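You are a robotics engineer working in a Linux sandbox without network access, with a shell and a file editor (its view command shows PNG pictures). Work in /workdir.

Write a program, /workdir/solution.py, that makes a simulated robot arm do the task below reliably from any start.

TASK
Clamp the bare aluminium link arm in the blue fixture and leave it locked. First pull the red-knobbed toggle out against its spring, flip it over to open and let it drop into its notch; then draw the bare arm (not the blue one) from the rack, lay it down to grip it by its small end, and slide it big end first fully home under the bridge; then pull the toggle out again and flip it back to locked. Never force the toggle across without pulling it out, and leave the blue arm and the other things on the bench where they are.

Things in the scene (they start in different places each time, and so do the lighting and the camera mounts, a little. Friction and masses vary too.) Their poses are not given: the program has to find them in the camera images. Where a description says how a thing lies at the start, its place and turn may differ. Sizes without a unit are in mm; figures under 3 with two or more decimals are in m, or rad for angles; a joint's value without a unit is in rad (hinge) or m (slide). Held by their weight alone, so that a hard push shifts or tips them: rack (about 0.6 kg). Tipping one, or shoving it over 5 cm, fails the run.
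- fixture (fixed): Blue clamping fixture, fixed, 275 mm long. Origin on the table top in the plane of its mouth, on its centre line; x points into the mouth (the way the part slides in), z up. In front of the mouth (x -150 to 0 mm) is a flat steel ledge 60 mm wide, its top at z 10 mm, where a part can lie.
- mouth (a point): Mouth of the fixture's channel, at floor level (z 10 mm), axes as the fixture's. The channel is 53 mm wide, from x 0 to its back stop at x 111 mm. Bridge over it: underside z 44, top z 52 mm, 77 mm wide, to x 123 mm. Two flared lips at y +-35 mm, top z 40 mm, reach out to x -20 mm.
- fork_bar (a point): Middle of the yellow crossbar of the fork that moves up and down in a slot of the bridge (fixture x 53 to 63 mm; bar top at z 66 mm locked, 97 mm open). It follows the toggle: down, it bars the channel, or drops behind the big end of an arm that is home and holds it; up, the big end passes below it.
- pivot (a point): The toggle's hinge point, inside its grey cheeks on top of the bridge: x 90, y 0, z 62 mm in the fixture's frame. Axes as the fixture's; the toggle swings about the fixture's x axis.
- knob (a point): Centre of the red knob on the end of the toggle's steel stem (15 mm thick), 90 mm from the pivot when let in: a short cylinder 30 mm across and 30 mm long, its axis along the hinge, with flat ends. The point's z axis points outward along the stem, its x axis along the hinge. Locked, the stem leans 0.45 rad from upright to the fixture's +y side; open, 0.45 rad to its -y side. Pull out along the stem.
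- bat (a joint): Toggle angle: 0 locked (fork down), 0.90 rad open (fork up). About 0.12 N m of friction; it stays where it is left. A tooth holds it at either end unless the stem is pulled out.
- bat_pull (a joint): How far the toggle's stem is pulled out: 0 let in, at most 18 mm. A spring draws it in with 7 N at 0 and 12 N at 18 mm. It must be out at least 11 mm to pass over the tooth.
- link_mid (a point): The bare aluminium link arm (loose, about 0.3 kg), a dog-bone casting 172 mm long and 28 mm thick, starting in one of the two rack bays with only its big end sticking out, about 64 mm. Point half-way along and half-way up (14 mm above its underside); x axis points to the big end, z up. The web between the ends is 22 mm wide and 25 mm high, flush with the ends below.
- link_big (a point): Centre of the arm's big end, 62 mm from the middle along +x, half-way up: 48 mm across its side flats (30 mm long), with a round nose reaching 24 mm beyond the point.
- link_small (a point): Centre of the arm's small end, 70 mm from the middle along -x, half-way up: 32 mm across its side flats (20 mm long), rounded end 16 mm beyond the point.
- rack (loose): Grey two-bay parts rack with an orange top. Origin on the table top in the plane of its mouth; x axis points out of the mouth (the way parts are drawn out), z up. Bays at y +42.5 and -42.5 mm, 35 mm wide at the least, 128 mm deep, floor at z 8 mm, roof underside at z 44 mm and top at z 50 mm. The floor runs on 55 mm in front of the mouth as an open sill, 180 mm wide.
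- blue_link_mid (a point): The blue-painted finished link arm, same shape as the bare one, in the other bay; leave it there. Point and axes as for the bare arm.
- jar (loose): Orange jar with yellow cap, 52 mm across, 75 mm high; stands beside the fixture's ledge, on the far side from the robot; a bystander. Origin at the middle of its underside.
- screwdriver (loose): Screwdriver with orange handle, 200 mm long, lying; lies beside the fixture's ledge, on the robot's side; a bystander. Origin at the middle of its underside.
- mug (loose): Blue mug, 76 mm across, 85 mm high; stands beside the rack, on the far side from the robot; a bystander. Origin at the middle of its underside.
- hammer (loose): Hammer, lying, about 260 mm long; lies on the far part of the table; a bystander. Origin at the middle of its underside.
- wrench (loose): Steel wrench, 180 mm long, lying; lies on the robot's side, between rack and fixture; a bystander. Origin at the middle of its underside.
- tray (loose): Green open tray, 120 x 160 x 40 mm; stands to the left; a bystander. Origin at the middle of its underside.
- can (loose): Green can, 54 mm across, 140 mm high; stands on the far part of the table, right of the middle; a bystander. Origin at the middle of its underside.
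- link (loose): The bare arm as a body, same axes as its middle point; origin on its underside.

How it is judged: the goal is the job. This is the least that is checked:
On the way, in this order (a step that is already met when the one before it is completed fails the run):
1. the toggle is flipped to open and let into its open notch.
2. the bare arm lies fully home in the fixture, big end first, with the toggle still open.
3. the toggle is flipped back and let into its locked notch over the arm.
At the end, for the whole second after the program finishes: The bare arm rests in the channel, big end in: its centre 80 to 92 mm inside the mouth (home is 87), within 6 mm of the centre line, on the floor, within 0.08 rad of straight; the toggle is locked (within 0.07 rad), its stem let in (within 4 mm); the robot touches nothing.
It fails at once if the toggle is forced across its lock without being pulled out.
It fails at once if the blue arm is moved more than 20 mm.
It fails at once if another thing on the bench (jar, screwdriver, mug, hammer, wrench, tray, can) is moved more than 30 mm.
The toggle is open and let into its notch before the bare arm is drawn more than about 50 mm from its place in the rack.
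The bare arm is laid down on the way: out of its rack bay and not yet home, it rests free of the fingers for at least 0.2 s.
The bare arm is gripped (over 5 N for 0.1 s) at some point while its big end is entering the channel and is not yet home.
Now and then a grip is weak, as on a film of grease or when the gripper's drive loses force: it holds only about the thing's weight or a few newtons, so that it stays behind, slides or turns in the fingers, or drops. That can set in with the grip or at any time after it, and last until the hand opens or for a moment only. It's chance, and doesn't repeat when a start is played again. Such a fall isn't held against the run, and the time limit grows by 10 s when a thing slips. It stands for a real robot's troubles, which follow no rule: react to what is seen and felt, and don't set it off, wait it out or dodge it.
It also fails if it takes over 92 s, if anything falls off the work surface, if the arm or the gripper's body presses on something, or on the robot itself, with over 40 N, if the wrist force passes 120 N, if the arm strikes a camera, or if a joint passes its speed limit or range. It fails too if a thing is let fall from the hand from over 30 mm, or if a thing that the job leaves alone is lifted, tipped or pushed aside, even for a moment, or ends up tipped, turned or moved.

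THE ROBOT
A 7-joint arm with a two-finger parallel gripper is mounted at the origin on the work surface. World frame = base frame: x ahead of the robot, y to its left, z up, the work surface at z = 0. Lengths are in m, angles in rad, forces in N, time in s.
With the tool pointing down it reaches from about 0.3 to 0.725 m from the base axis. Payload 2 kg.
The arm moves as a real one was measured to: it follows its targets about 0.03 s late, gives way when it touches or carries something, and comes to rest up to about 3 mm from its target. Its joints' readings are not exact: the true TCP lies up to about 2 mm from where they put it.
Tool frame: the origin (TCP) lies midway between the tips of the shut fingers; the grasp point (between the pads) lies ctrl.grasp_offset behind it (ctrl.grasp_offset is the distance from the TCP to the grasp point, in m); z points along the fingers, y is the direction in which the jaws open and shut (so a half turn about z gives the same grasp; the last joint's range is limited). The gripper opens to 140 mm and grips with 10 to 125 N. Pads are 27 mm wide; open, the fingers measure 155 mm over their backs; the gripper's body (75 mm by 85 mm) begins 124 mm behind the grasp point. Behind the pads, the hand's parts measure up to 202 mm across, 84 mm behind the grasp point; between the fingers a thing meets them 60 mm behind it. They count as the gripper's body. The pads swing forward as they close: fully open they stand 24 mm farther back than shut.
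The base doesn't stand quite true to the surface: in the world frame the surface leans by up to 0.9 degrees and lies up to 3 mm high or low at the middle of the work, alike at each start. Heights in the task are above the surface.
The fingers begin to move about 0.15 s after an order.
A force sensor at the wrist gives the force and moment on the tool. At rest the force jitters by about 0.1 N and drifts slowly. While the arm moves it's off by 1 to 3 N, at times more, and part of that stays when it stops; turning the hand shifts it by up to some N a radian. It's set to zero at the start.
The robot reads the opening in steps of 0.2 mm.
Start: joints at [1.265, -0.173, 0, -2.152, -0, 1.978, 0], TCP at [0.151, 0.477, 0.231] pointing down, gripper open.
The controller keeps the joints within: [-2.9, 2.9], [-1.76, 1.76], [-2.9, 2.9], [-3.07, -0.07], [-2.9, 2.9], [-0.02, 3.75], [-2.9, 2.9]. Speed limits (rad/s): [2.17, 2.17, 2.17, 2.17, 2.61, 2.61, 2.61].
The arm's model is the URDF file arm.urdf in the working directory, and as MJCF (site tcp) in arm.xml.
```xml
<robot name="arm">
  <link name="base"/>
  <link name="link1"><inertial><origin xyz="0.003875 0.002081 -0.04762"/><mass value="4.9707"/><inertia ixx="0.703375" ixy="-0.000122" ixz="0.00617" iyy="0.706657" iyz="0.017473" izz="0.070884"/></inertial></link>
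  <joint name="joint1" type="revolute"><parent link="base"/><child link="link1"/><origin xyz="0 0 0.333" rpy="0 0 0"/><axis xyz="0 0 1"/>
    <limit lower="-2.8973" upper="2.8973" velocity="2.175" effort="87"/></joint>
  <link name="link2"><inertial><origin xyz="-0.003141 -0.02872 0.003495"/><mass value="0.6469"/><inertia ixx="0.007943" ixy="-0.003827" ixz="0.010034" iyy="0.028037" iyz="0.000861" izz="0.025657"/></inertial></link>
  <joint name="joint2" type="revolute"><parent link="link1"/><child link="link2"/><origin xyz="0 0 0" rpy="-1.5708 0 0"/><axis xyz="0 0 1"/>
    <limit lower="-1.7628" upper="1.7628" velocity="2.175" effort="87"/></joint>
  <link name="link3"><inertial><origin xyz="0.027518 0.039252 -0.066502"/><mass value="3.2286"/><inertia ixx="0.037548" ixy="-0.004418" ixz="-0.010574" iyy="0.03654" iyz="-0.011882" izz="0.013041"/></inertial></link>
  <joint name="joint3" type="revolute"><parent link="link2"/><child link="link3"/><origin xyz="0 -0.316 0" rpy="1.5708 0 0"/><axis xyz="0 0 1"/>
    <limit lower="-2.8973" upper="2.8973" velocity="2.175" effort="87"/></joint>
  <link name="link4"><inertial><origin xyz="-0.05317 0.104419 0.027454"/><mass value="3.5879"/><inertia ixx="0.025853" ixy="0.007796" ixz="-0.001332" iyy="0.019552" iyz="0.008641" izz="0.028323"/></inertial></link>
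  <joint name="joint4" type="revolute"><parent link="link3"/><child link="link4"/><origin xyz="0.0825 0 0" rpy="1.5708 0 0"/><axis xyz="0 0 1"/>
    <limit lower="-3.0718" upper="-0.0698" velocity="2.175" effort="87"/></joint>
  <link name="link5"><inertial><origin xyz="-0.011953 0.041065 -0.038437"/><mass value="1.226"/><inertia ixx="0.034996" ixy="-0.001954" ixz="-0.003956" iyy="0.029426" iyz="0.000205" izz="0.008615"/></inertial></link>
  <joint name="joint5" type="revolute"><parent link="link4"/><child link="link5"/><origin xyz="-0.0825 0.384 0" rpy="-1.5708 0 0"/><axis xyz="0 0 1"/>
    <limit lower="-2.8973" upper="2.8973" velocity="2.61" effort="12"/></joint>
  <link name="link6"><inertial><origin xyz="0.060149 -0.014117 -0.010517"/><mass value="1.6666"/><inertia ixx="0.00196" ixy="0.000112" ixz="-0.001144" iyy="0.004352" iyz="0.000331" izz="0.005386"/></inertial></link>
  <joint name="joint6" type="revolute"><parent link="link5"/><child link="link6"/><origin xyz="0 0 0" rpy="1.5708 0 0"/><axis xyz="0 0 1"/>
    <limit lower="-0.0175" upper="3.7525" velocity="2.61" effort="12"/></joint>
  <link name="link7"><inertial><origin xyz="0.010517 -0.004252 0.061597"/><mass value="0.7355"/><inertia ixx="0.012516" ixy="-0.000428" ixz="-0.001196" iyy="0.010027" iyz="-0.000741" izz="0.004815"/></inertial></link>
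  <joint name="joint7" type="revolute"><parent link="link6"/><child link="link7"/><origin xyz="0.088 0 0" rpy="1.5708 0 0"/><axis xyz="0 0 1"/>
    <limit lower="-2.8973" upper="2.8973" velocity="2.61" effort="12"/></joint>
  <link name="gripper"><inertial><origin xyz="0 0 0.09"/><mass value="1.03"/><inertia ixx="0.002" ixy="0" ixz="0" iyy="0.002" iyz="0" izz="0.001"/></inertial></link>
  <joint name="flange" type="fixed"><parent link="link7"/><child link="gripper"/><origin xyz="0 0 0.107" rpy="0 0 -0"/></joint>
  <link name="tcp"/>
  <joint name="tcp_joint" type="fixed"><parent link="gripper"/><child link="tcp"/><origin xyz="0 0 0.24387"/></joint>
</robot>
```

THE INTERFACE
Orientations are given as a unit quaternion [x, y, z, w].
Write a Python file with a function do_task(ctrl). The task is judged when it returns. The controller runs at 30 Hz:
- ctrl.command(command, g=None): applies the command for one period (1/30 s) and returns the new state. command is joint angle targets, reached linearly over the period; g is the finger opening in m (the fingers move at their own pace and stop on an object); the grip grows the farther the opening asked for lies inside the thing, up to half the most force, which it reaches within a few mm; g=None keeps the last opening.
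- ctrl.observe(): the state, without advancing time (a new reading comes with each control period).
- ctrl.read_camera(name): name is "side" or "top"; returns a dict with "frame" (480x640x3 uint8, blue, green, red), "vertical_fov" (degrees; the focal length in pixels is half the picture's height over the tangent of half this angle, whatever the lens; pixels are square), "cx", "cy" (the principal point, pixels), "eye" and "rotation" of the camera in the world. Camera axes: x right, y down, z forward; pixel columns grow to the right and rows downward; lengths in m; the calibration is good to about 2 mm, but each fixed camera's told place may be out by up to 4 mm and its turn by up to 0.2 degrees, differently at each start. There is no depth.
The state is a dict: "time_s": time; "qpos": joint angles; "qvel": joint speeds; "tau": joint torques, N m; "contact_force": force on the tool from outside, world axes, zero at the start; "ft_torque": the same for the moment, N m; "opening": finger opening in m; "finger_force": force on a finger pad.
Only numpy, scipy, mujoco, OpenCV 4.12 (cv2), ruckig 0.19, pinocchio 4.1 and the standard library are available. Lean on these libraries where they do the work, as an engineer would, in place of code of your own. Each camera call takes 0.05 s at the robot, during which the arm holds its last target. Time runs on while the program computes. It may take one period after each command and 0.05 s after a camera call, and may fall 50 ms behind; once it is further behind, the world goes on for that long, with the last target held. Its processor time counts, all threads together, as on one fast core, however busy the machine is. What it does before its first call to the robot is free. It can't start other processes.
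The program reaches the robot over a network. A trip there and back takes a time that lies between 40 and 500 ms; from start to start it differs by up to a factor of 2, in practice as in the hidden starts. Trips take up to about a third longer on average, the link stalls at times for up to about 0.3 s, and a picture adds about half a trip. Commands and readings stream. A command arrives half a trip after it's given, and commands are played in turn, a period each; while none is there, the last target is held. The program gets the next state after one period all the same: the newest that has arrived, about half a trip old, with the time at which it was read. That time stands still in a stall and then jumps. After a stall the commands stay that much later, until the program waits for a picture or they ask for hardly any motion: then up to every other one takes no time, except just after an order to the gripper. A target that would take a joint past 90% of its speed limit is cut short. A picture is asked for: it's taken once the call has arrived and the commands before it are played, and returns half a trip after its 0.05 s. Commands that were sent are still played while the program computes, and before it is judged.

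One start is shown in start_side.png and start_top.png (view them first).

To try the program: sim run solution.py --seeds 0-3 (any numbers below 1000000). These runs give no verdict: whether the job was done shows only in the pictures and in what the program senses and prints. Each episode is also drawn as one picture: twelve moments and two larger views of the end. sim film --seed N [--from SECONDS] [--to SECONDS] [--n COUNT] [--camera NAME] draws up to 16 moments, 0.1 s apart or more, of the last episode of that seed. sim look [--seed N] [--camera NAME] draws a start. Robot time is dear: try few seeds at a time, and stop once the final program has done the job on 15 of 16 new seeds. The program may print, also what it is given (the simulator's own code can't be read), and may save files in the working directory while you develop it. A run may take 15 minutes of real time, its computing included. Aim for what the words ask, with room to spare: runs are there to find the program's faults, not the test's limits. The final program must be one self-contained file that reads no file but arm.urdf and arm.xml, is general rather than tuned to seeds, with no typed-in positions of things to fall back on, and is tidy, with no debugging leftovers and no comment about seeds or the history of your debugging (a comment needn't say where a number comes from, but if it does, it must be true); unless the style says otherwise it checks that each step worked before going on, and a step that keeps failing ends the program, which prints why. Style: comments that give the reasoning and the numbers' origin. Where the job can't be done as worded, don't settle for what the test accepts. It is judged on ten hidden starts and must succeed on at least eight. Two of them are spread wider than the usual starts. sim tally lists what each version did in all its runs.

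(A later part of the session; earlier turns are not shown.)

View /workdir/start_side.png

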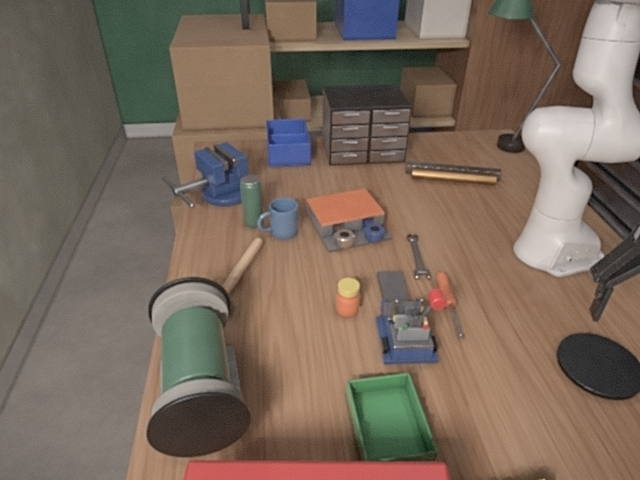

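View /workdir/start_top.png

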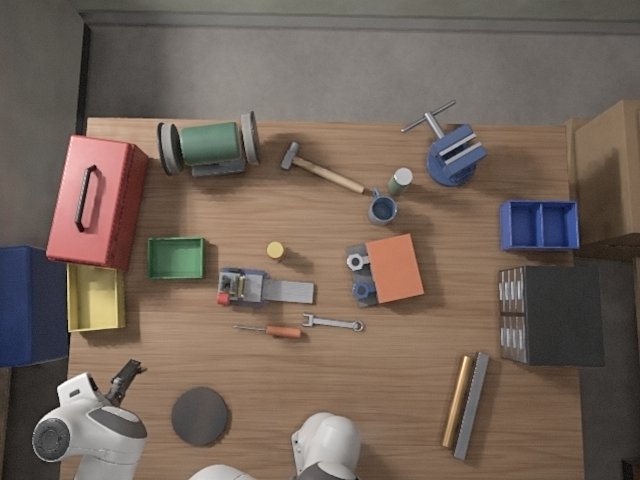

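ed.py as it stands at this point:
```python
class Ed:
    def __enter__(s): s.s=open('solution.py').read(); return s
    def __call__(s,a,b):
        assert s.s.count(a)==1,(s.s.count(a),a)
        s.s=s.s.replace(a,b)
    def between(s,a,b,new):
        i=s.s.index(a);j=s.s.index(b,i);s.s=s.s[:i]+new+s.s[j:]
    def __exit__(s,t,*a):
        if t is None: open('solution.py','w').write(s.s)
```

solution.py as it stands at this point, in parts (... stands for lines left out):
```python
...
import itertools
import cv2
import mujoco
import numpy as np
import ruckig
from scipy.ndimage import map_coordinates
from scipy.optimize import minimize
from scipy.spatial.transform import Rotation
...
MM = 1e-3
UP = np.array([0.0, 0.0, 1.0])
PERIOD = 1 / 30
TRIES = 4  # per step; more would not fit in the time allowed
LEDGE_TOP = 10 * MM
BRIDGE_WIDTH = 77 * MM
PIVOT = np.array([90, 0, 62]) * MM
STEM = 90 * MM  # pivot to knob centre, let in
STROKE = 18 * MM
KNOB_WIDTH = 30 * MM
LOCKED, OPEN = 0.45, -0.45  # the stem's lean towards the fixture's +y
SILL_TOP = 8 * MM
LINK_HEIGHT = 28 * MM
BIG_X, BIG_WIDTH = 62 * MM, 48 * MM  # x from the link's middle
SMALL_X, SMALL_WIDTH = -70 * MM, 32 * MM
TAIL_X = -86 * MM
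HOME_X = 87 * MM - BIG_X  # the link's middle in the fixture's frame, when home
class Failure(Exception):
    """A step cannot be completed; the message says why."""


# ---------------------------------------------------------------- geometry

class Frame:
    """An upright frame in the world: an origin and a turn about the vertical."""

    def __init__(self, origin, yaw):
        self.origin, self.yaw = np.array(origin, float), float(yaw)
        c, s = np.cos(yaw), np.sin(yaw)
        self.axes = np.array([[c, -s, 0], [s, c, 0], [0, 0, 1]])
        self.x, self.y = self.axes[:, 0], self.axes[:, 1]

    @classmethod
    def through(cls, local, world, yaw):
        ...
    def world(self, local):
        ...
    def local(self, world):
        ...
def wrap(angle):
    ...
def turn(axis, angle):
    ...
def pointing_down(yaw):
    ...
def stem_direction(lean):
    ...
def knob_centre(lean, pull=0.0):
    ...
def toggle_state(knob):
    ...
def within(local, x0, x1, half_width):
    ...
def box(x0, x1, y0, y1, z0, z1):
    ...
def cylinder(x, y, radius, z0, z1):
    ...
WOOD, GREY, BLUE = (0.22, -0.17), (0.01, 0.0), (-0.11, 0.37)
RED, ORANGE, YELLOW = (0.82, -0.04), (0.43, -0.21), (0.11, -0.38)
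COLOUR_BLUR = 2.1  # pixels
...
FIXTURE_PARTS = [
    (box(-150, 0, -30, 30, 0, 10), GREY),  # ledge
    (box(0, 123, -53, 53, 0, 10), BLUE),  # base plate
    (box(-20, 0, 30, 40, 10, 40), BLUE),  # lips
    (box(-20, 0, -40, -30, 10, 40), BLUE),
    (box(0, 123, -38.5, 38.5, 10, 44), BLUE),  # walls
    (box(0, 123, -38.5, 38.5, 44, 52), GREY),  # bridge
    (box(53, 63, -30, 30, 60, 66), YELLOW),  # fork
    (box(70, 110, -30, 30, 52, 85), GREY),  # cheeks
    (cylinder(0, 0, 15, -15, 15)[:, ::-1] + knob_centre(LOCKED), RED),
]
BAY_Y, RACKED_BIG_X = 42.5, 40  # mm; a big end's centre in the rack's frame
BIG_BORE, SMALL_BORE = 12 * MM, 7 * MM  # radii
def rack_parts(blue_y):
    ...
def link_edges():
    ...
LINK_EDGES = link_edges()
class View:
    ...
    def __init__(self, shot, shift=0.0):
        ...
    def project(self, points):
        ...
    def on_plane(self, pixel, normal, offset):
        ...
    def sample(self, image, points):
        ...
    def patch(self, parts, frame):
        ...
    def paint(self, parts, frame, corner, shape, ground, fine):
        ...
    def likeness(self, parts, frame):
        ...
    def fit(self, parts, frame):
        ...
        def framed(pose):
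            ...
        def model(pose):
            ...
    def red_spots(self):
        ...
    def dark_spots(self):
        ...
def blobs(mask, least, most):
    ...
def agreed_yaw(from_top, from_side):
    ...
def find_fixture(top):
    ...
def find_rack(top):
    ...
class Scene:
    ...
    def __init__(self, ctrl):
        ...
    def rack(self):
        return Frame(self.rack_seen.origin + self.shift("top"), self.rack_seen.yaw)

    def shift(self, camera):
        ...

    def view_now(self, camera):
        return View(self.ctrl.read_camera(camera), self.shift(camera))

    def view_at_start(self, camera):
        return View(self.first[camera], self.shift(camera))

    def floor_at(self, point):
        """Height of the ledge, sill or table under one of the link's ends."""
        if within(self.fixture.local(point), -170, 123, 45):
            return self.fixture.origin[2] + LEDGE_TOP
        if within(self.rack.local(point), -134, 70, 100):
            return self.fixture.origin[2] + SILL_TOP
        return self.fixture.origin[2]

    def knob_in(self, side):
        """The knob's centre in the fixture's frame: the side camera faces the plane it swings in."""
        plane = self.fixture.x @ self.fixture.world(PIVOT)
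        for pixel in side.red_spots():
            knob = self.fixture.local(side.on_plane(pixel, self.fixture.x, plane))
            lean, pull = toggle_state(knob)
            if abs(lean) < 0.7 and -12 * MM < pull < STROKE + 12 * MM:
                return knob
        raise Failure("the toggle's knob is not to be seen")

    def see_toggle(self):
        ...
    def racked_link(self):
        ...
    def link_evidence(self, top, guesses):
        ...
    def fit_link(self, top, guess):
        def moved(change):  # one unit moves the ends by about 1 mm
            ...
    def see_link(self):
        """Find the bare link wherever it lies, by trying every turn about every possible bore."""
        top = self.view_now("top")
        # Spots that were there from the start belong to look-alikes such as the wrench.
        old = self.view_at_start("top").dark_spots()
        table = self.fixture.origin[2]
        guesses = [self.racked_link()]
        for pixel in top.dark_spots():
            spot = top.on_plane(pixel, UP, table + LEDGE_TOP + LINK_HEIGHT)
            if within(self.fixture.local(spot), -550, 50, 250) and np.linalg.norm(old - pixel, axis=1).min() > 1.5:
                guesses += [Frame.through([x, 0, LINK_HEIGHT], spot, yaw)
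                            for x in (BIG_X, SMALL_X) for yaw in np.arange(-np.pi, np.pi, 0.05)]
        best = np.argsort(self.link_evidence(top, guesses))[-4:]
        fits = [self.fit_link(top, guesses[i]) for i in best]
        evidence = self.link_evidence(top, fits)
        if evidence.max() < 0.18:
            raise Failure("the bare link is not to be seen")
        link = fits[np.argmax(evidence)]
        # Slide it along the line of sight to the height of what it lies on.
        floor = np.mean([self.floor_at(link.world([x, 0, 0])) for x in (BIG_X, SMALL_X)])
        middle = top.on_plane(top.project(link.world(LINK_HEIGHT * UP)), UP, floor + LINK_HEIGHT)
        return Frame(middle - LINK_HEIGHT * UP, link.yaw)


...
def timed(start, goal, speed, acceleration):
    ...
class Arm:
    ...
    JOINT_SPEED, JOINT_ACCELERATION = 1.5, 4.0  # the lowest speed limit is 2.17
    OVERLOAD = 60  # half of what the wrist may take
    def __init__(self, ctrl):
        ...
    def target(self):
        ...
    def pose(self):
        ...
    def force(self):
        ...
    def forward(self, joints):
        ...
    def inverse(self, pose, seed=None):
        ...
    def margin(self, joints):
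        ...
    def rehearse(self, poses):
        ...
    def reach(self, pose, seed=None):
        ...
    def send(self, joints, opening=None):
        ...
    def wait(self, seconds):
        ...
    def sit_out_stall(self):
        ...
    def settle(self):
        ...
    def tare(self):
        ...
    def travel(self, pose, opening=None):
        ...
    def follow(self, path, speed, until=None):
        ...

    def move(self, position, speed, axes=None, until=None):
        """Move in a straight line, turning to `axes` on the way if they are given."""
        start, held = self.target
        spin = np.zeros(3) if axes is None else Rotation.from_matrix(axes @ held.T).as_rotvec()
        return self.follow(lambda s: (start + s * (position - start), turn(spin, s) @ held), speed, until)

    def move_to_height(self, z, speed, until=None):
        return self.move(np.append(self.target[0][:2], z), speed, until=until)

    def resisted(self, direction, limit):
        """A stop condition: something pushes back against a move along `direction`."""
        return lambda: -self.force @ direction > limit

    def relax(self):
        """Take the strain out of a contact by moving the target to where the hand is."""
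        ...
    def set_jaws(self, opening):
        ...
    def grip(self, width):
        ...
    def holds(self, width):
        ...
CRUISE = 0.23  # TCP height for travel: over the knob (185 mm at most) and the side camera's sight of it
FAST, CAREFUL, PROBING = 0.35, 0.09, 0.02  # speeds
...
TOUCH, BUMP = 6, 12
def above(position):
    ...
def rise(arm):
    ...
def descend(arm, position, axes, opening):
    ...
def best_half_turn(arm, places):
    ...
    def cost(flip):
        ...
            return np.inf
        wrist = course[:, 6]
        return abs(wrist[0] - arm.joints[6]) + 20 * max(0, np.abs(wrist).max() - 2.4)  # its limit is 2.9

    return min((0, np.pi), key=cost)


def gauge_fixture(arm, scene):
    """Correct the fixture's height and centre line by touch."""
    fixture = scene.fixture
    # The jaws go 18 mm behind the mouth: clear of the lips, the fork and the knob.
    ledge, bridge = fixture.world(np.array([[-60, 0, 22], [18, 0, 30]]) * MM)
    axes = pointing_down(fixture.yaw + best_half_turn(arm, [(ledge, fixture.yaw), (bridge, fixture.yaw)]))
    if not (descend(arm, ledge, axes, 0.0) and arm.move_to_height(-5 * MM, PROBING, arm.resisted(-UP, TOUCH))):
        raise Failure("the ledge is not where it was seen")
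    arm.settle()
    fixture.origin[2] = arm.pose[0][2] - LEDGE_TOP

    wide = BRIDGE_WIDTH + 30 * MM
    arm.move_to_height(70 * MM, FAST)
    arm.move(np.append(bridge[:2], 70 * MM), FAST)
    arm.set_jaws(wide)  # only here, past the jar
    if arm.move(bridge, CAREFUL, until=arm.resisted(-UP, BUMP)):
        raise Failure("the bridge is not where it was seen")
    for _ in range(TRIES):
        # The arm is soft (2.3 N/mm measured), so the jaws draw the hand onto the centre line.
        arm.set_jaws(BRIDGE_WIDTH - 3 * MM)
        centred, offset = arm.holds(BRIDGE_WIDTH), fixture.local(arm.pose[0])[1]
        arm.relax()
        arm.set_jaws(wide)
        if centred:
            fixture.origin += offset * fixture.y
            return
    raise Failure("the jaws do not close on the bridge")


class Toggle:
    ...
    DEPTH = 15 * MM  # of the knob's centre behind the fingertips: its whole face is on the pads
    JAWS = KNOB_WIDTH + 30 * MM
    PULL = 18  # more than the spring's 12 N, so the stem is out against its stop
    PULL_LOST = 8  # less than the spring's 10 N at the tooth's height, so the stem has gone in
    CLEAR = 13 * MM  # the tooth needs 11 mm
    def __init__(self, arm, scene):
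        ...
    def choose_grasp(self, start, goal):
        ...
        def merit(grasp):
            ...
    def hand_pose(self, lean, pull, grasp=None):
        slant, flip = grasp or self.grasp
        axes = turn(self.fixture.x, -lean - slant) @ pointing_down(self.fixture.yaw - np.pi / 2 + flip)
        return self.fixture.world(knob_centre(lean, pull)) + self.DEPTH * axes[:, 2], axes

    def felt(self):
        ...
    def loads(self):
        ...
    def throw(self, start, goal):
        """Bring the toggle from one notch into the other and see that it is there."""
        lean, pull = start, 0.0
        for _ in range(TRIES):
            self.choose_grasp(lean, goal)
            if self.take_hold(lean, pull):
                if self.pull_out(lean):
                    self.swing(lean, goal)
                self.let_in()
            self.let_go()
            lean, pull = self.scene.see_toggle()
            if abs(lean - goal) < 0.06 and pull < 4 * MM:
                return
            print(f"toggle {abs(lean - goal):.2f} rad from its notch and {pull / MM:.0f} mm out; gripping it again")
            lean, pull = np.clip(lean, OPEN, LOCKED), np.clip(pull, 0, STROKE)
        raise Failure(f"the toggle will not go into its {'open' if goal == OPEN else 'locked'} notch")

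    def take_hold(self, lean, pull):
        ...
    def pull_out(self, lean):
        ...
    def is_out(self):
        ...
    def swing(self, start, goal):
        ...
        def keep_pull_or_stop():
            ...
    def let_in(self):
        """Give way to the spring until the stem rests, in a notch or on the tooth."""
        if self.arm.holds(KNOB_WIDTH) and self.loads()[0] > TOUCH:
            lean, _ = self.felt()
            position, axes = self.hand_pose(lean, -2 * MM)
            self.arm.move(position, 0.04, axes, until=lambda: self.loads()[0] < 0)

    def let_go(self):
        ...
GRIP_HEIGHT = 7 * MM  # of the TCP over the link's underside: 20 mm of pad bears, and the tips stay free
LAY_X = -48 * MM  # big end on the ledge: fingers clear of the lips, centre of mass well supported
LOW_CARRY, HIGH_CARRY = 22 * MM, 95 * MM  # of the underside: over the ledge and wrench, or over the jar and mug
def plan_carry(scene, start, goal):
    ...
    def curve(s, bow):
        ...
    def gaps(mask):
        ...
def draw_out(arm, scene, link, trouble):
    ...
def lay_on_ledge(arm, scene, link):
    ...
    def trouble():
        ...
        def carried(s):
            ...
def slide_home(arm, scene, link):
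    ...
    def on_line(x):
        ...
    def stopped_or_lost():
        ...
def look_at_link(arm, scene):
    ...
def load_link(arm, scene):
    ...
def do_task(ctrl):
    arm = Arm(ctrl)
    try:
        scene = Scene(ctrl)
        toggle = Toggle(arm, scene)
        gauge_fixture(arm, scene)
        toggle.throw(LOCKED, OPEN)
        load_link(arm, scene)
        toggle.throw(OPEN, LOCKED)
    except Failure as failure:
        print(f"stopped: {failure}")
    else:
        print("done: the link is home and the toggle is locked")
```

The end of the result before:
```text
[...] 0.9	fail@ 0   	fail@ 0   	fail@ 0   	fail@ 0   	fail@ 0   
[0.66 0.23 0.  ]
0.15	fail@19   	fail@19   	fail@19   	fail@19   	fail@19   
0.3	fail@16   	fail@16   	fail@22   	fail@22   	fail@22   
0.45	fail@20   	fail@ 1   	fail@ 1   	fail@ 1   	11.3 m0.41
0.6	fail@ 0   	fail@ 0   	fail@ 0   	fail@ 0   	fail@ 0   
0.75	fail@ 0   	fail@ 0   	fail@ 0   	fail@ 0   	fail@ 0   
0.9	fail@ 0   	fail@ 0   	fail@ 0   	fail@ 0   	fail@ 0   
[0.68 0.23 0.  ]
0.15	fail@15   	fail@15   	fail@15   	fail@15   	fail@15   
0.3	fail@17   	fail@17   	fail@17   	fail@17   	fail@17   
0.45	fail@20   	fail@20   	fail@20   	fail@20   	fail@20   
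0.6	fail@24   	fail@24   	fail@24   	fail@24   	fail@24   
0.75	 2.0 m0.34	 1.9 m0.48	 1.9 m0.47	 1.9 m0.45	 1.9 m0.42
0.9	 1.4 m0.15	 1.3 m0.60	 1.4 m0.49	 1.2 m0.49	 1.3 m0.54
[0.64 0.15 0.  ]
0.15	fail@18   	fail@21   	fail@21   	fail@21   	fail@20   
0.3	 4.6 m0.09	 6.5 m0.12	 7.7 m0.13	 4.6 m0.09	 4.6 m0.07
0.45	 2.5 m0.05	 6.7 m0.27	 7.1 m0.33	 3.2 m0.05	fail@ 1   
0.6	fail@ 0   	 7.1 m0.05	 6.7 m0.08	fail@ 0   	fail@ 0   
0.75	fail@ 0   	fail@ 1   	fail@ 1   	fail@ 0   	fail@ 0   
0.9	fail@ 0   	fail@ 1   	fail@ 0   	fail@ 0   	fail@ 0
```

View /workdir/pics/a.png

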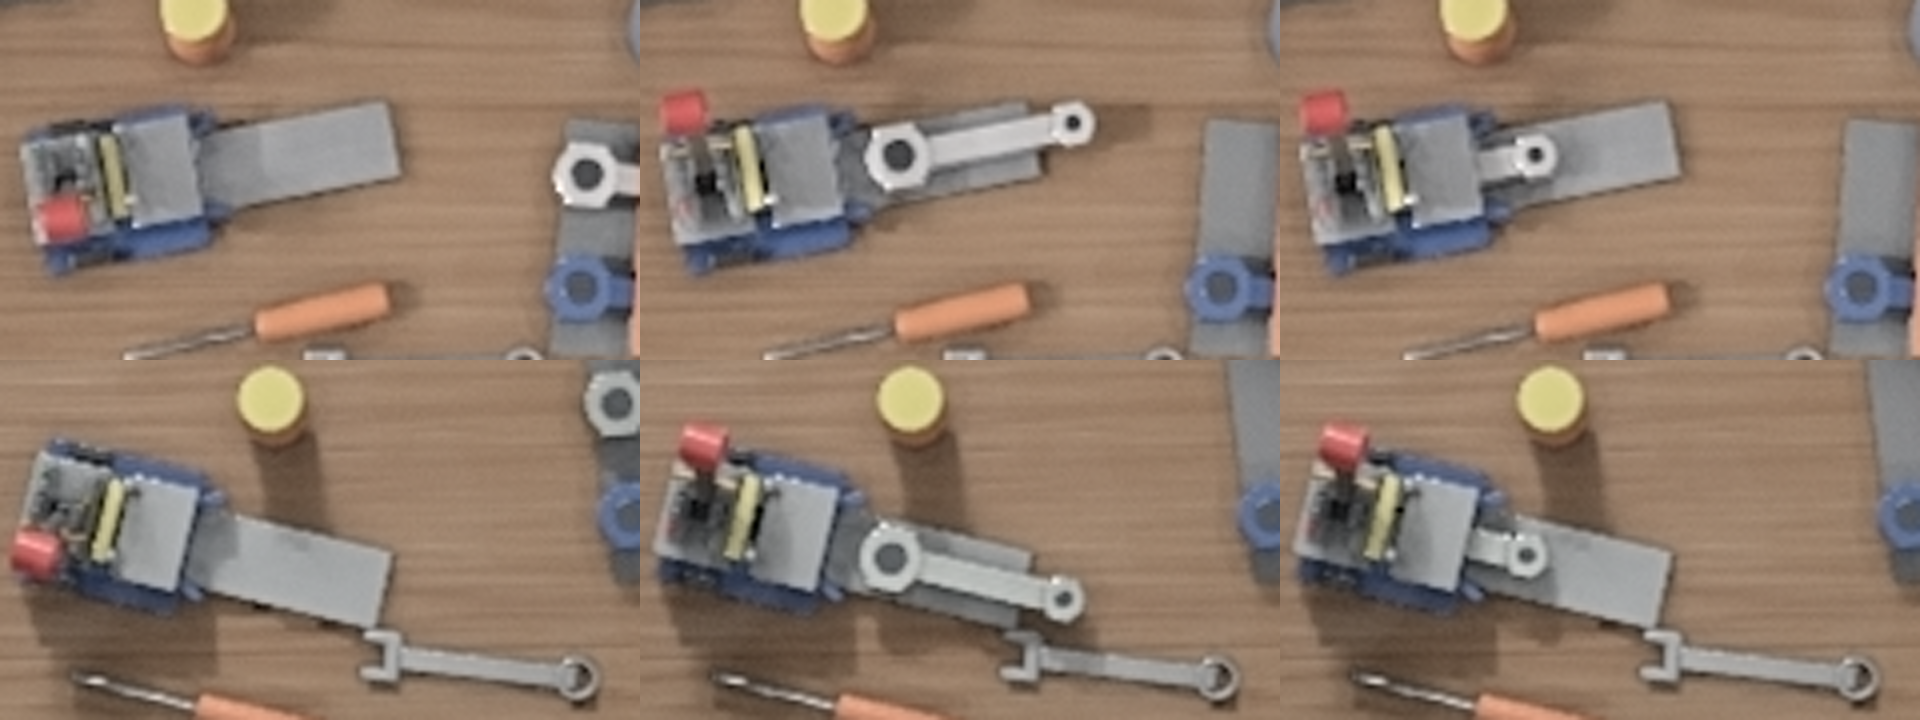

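```bash
cd /workdir; cp solution.py v1.py; python3 - <<'E'
from ed import Ed
with Ed() as r:
    # lean of the bench
    r('''    """An upright frame in the world: an origin and a turn about the vertical."""

    def __init__(self, origin, yaw):''','''    """A frame in the world: an origin, a turn about the vertical, and a slight rise along x."""

    def __init__(self, origin, yaw, slope=0.0):''')
    r("[[c, -s, 0], [s, c, 0], [0, 0, 1]]","[[c, -s, -c * slope], [s, c, -s * slope], [slope, 0, 1]]")
    r('''        return Frame(self.rack_seen.origin + self.shift("top"), self.rack_seen.yaw)''','''        origin = self.rack_seen.origin + self.shift("top")
        return Frame([*origin[:2], self.table_at(origin)], self.rack_seen.yaw, self.fixture.x[2])''')
    r.between("    def floor_at(","    def knob_in",'''    def table_at(self, point):
        return self.fixture.world(self.fixture.local(point) * [1, 1, 0])[2]

    def floor_at(self, point):
        """Height of the ledge, sill or table under a part of the link, which may overhang a little."""
        if within(self.fixture.local(point), -170, 123, 45):
            return self.table_at(point) + LEDGE_TOP
        if within(self.rack.local(point), -134, 70, 100):
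            return self.table_at(point) + SILL_TOP
        return self.table_at(point)

''')
    r("        floor = np.mean([self.floor_at(link.world([x, 0, 0])) for x in (BIG_X, SMALL_X)])\n","        floor = self.floor_at(link.origin)\n")
    r.between("def gauge_fixture","    for _ in range(TRIES):",'''def touch_down(arm, surface, name):
    """Feel for a surface with the shut fingertips, from just above. Returns its height."""
    if not arm.move(surface - 12 * MM * UP, PROBING, until=arm.resisted(-UP, TOUCH)):
        raise Failure(f"the {name} is not where it was seen")
    return arm.pose[0][2]


def gauge_fixture(arm, scene):
    """Correct the fixture's height, slope and centre line by touch."""
    fixture = scene.fixture
    # 18 mm behind the mouth the hand is clear of the lips, the fork and the knob.
    ledge, bridge = fixture.world(np.array([[-125, 0, 10], [18, 0, 52]]) * MM)
    axes = pointing_down(fixture.yaw + best_half_turn(arm, [(ledge, fixture.yaw), (bridge, fixture.yaw)]))
    hover = 10 * MM * UP  # the bench's lean and height come to about 7 mm at most
    if not descend(arm, ledge + hover, axes, 0.0):
        raise Failure("something is in the way over the ledge")
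    front = touch_down(arm, ledge, "ledge") - ledge[2]
    arm.move(np.append(ledge[:2], bridge[2] + front) + 2 * hover, FAST)
    arm.move(bridge + front * UP + hover, FAST)
    arm.tare()
    back = touch_down(arm, bridge, "bridge") - bridge[2]
    slope = (back - front) / ((bridge - ledge) @ fixture.x)
    fixture = scene.fixture = Frame(fixture.origin + back * UP, fixture.yaw, slope)

    wide = BRIDGE_WIDTH + 30 * MM
    arm.move(bridge + back * UP + hover, FAST)
    arm.set_jaws(wide)
    if arm.move(bridge + (back - 22 * MM) * UP, CAREFUL, until=arm.resisted(-UP, BUMP)):
        raise Failure("the jaws do not go over the bridge")
''')
    r.between("    def move_to_height","    def resisted","")
    r('''        toggle = Toggle(arm, scene)
        gauge_fixture(arm, scene)
''','''        gauge_fixture(arm, scene)
        toggle = Toggle(arm, scene)
''')
    r("-lean - slant)","-0*lean - slant)")
    r('''            position, axes = self.hand_pose(lean, -2 * MM)
            self.arm.move(position, 0.04, axes, until=lambda: self.loads()[0] < 0)''','''            inward = -self.fixture.axes @ stem_direction(lean)
            self.arm.move(self.arm.target[0] + (STROKE + 12 * MM) * inward, 0.04, until=lambda: self.loads()[0] < 2)''')
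E
cat solution.py dbg_tail.py > dbg.py; sim run dbg.py --seeds 2 | tee out.txt
cat > show.py <<'E'
import pickle,sys,numpy as np
from solution import *
np.set_printoptions(suppress=True,precision=1,linewidth=160)
L,S,E,o=pickle.load(open(f'data/r{sys.argv[1]}.pkl','rb'))
class C:
    def observe(s): return L[0][2]
    def read_camera(s,n): return [c for m,i,c in S if m==n][0]
a=Arm(C());F=Frame(o,Scene(C()).fixture.yaw)
t0,t1,k=float(sys.argv[2]),float(sys.argv[3]),int(sys.argv[4])
for q,g,s in L[::k]:
    if t0<=s['time_s']<=t1: print('%.2f'%s['time_s'],F.local(a.forward(q)[0])*1e3,F.local(a.forward(s['qpos'])[0])*1e3,'F',s['contact_force']@F.axes,'M*10',s['ft_torque']@F.axes*10,'%.1f %.0f'%(s['opening']*1e3,s['finger_force']))
E
```

```text
seed 2: ran (66.23 s, 0.29 s of it while the program computed)
  peaks (forces smoothed over 0.04 s; joint_speed as a share of its limit): {'wrist_N': 23.43, 'joint_speed': 0.72}
  printed:
    10.0 relax None | tcp [17.8  6.7 29.3] F [ 1.7 -1.2 -0.1] jaw 75.4 40
    10.6 gauge_fixture None | tcp [17.7  0.6 28.8] F [-0.  -0.3 -0.3] jaw 107.1 0
    15.6 grip True | tcp [ 87.8  39.7 127.7] F [-3.6  2.3  5. ] jaw 27.7 64
    15.9 take_hold True | tcp [ 89.6  39.8 127.8] F [-0.9  0.7  0.4] jaw 27.7 64 [0.4574 0.    ] [-0.7 -0.4]
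    17.3 pull_out True | tcp [ 89.5  47.8 144.3] F [  1.6  -7.6 -18. ] jaw 27.7 63 [0.4565 0.0184] [19.5 -1.1]
    19.8 swing None | tcp [ 89.1 -40.3 148.6] F [-0.3 11.9 -9.2] jaw 27.7 62 [-0.3814  0.0195] [13.  -7.6]
    20.4 let_in None | tcp [ 89.1 -38.1 141.2] F [-1.7  8.9  3.2] jaw 27.7 64 [-0.3882  0.0118] [ 0.4 -9.5]
    21.1 relax None | tcp [ 88.8 -37.5 140.6] F [0.  1.  2.8] jaw 27.7 64
    22.4 see_toggle [-0.3503, 0.0084] | tcp [ 90.4 -36.5 234. ] F [-0.1 -1.2  3.4] jaw 60.1 0
    toggle 0.10 rad from its notch and 8 mm out; gripping it again
    25.3 grip True | tcp [ 88.9 -33.4 139.1] F [-1.1  0.2 -0.5] jaw 27.7 65
    25.6 take_hold True | tcp [ 89.9 -33.4 139. ] F [-0.4  0.4  0.1] jaw 27.7 65 [-0.3485  0.0079] [ 0.1 -0.4]
    26.8 pull_out True | tcp [ 90.2 -36.4 148.9] F [  1.4   2.3 -17.2] jaw 27.7 64 [-0.3444  0.0182] [17.   3.6]
    27.5 swing None | tcp [ 90.4 -40.7 146.8] F [ 0.6 10.8 -9.6] jaw 27.7 65 [-0.3911  0.018 ] [13.  -6.3]
    28.3 let_in None | tcp [ 90.1 -35.8 132.5] F [-0.   7.4  1.2] jaw 27.7 66 [-0.4002  0.0029] [ 1.7 -7.3]
    29.0 relax None | tcp [ 90.  -34.9 129.9] F [ 0.1 -0.1  2. ] jaw 27.7 66
    30.3 see_toggle [-0.419, -0.0005] | tcp [ 91.5 -34.  233.9] F [-0.2  0.3  3.4] jaw 60.1 0
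    34.0 grip True | tcp [-290.6 -159.2   15.2] F [-0.  -0.4 -2.1] jaw 45.0 65
    36.0 draw_out True | tcp [-152.1 -156.6   25.8] F [ 1.4 -0.5 -2.2] jaw 45.0 65
    36.0 plan_carry [0.022] | tcp [-152.1 -156.6   25.8] F [ 1.4 -0.5 -2.2] jaw 45.0 65
    40.4 relax None | tcp [-47.7   0.5  17.4] F [0.5 1.2 4.9] jaw 45.0 65
    43.2 see_link [-110.7    0.6   10. ] -0.001 | tcp [169.9 239.  227.5] F [-1.1 -0.5  2.8] jaw 72.0 0
    47.0 grip True | tcp [-180.6    0.5   19.2] F [ 0.5 -0.3 -0.1] jaw 28.8 62
    51.0 relax None | tcp [-45.7  -0.6  19.2] F [-1.5  0.7  2. ] jaw 28.8 63
    51.6 slide_home True | tcp [-45.6  -0.5  19.2] F [ 0.4 -0.   0.2] jaw 56.0 0
    53.7 see_link [25.1  0.2 10. ] 0.014 | tcp [169.8 239.2 227.7] F [ 0.2 -1.3  0.5] jaw 56.0 0
    58.0 grip True | tcp [ 89.6 -38.8 127.6] F [-0.1 -0.2 -0.3] jaw 27.9 64
    58.2 take_hold True | tcp [ 90.  -38.8 127.5] F [-0.1 -0.4 -0.4] jaw 27.9 64 [-0.4495 -0.0006] [0.2 0.5]
    59.7 pull_out True | tcp [ 90.2 -46.7 144.5] F [  1.1   3.8 -17.4] jaw 27.9 62 [-0.4475  0.0182] [17.4  4.1]
    62.1 swing None | tcp [ 89.7  42.5 147.9] F [  1.3 -11.8 -12.2] jaw 27.7 62 [0.4013 0.0196] [15.8  6.2]
    62.7 let_in None | tcp [ 89.9  39.1 138.6] F [-0.7 -6.   1.6] jaw 27.7 63 [0.4058 0.0097] [1.  6.2]
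    63.3 relax None | tcp [ 90.   38.3 138.6] F [-0.5 -0.6 -0.9] jaw 27.7 63
    64.6 see_toggle [0.4506, -0.0003] | tcp [ 90.2  39.9 233.3] F [-0.1  0.8  2.1] jaw 60.1 0
    done: the link is home and the toggle is locked
    KEY 247543 fixture [0.5082 0.0906 0.0005] 1.31 shift [-7.1 -0.8  0.5] rack [-333.3 -117.3    0. ] 0.017 42.5
seed 2 drawn, picture: /workdir/pics/film_8_2.png
1 run
```

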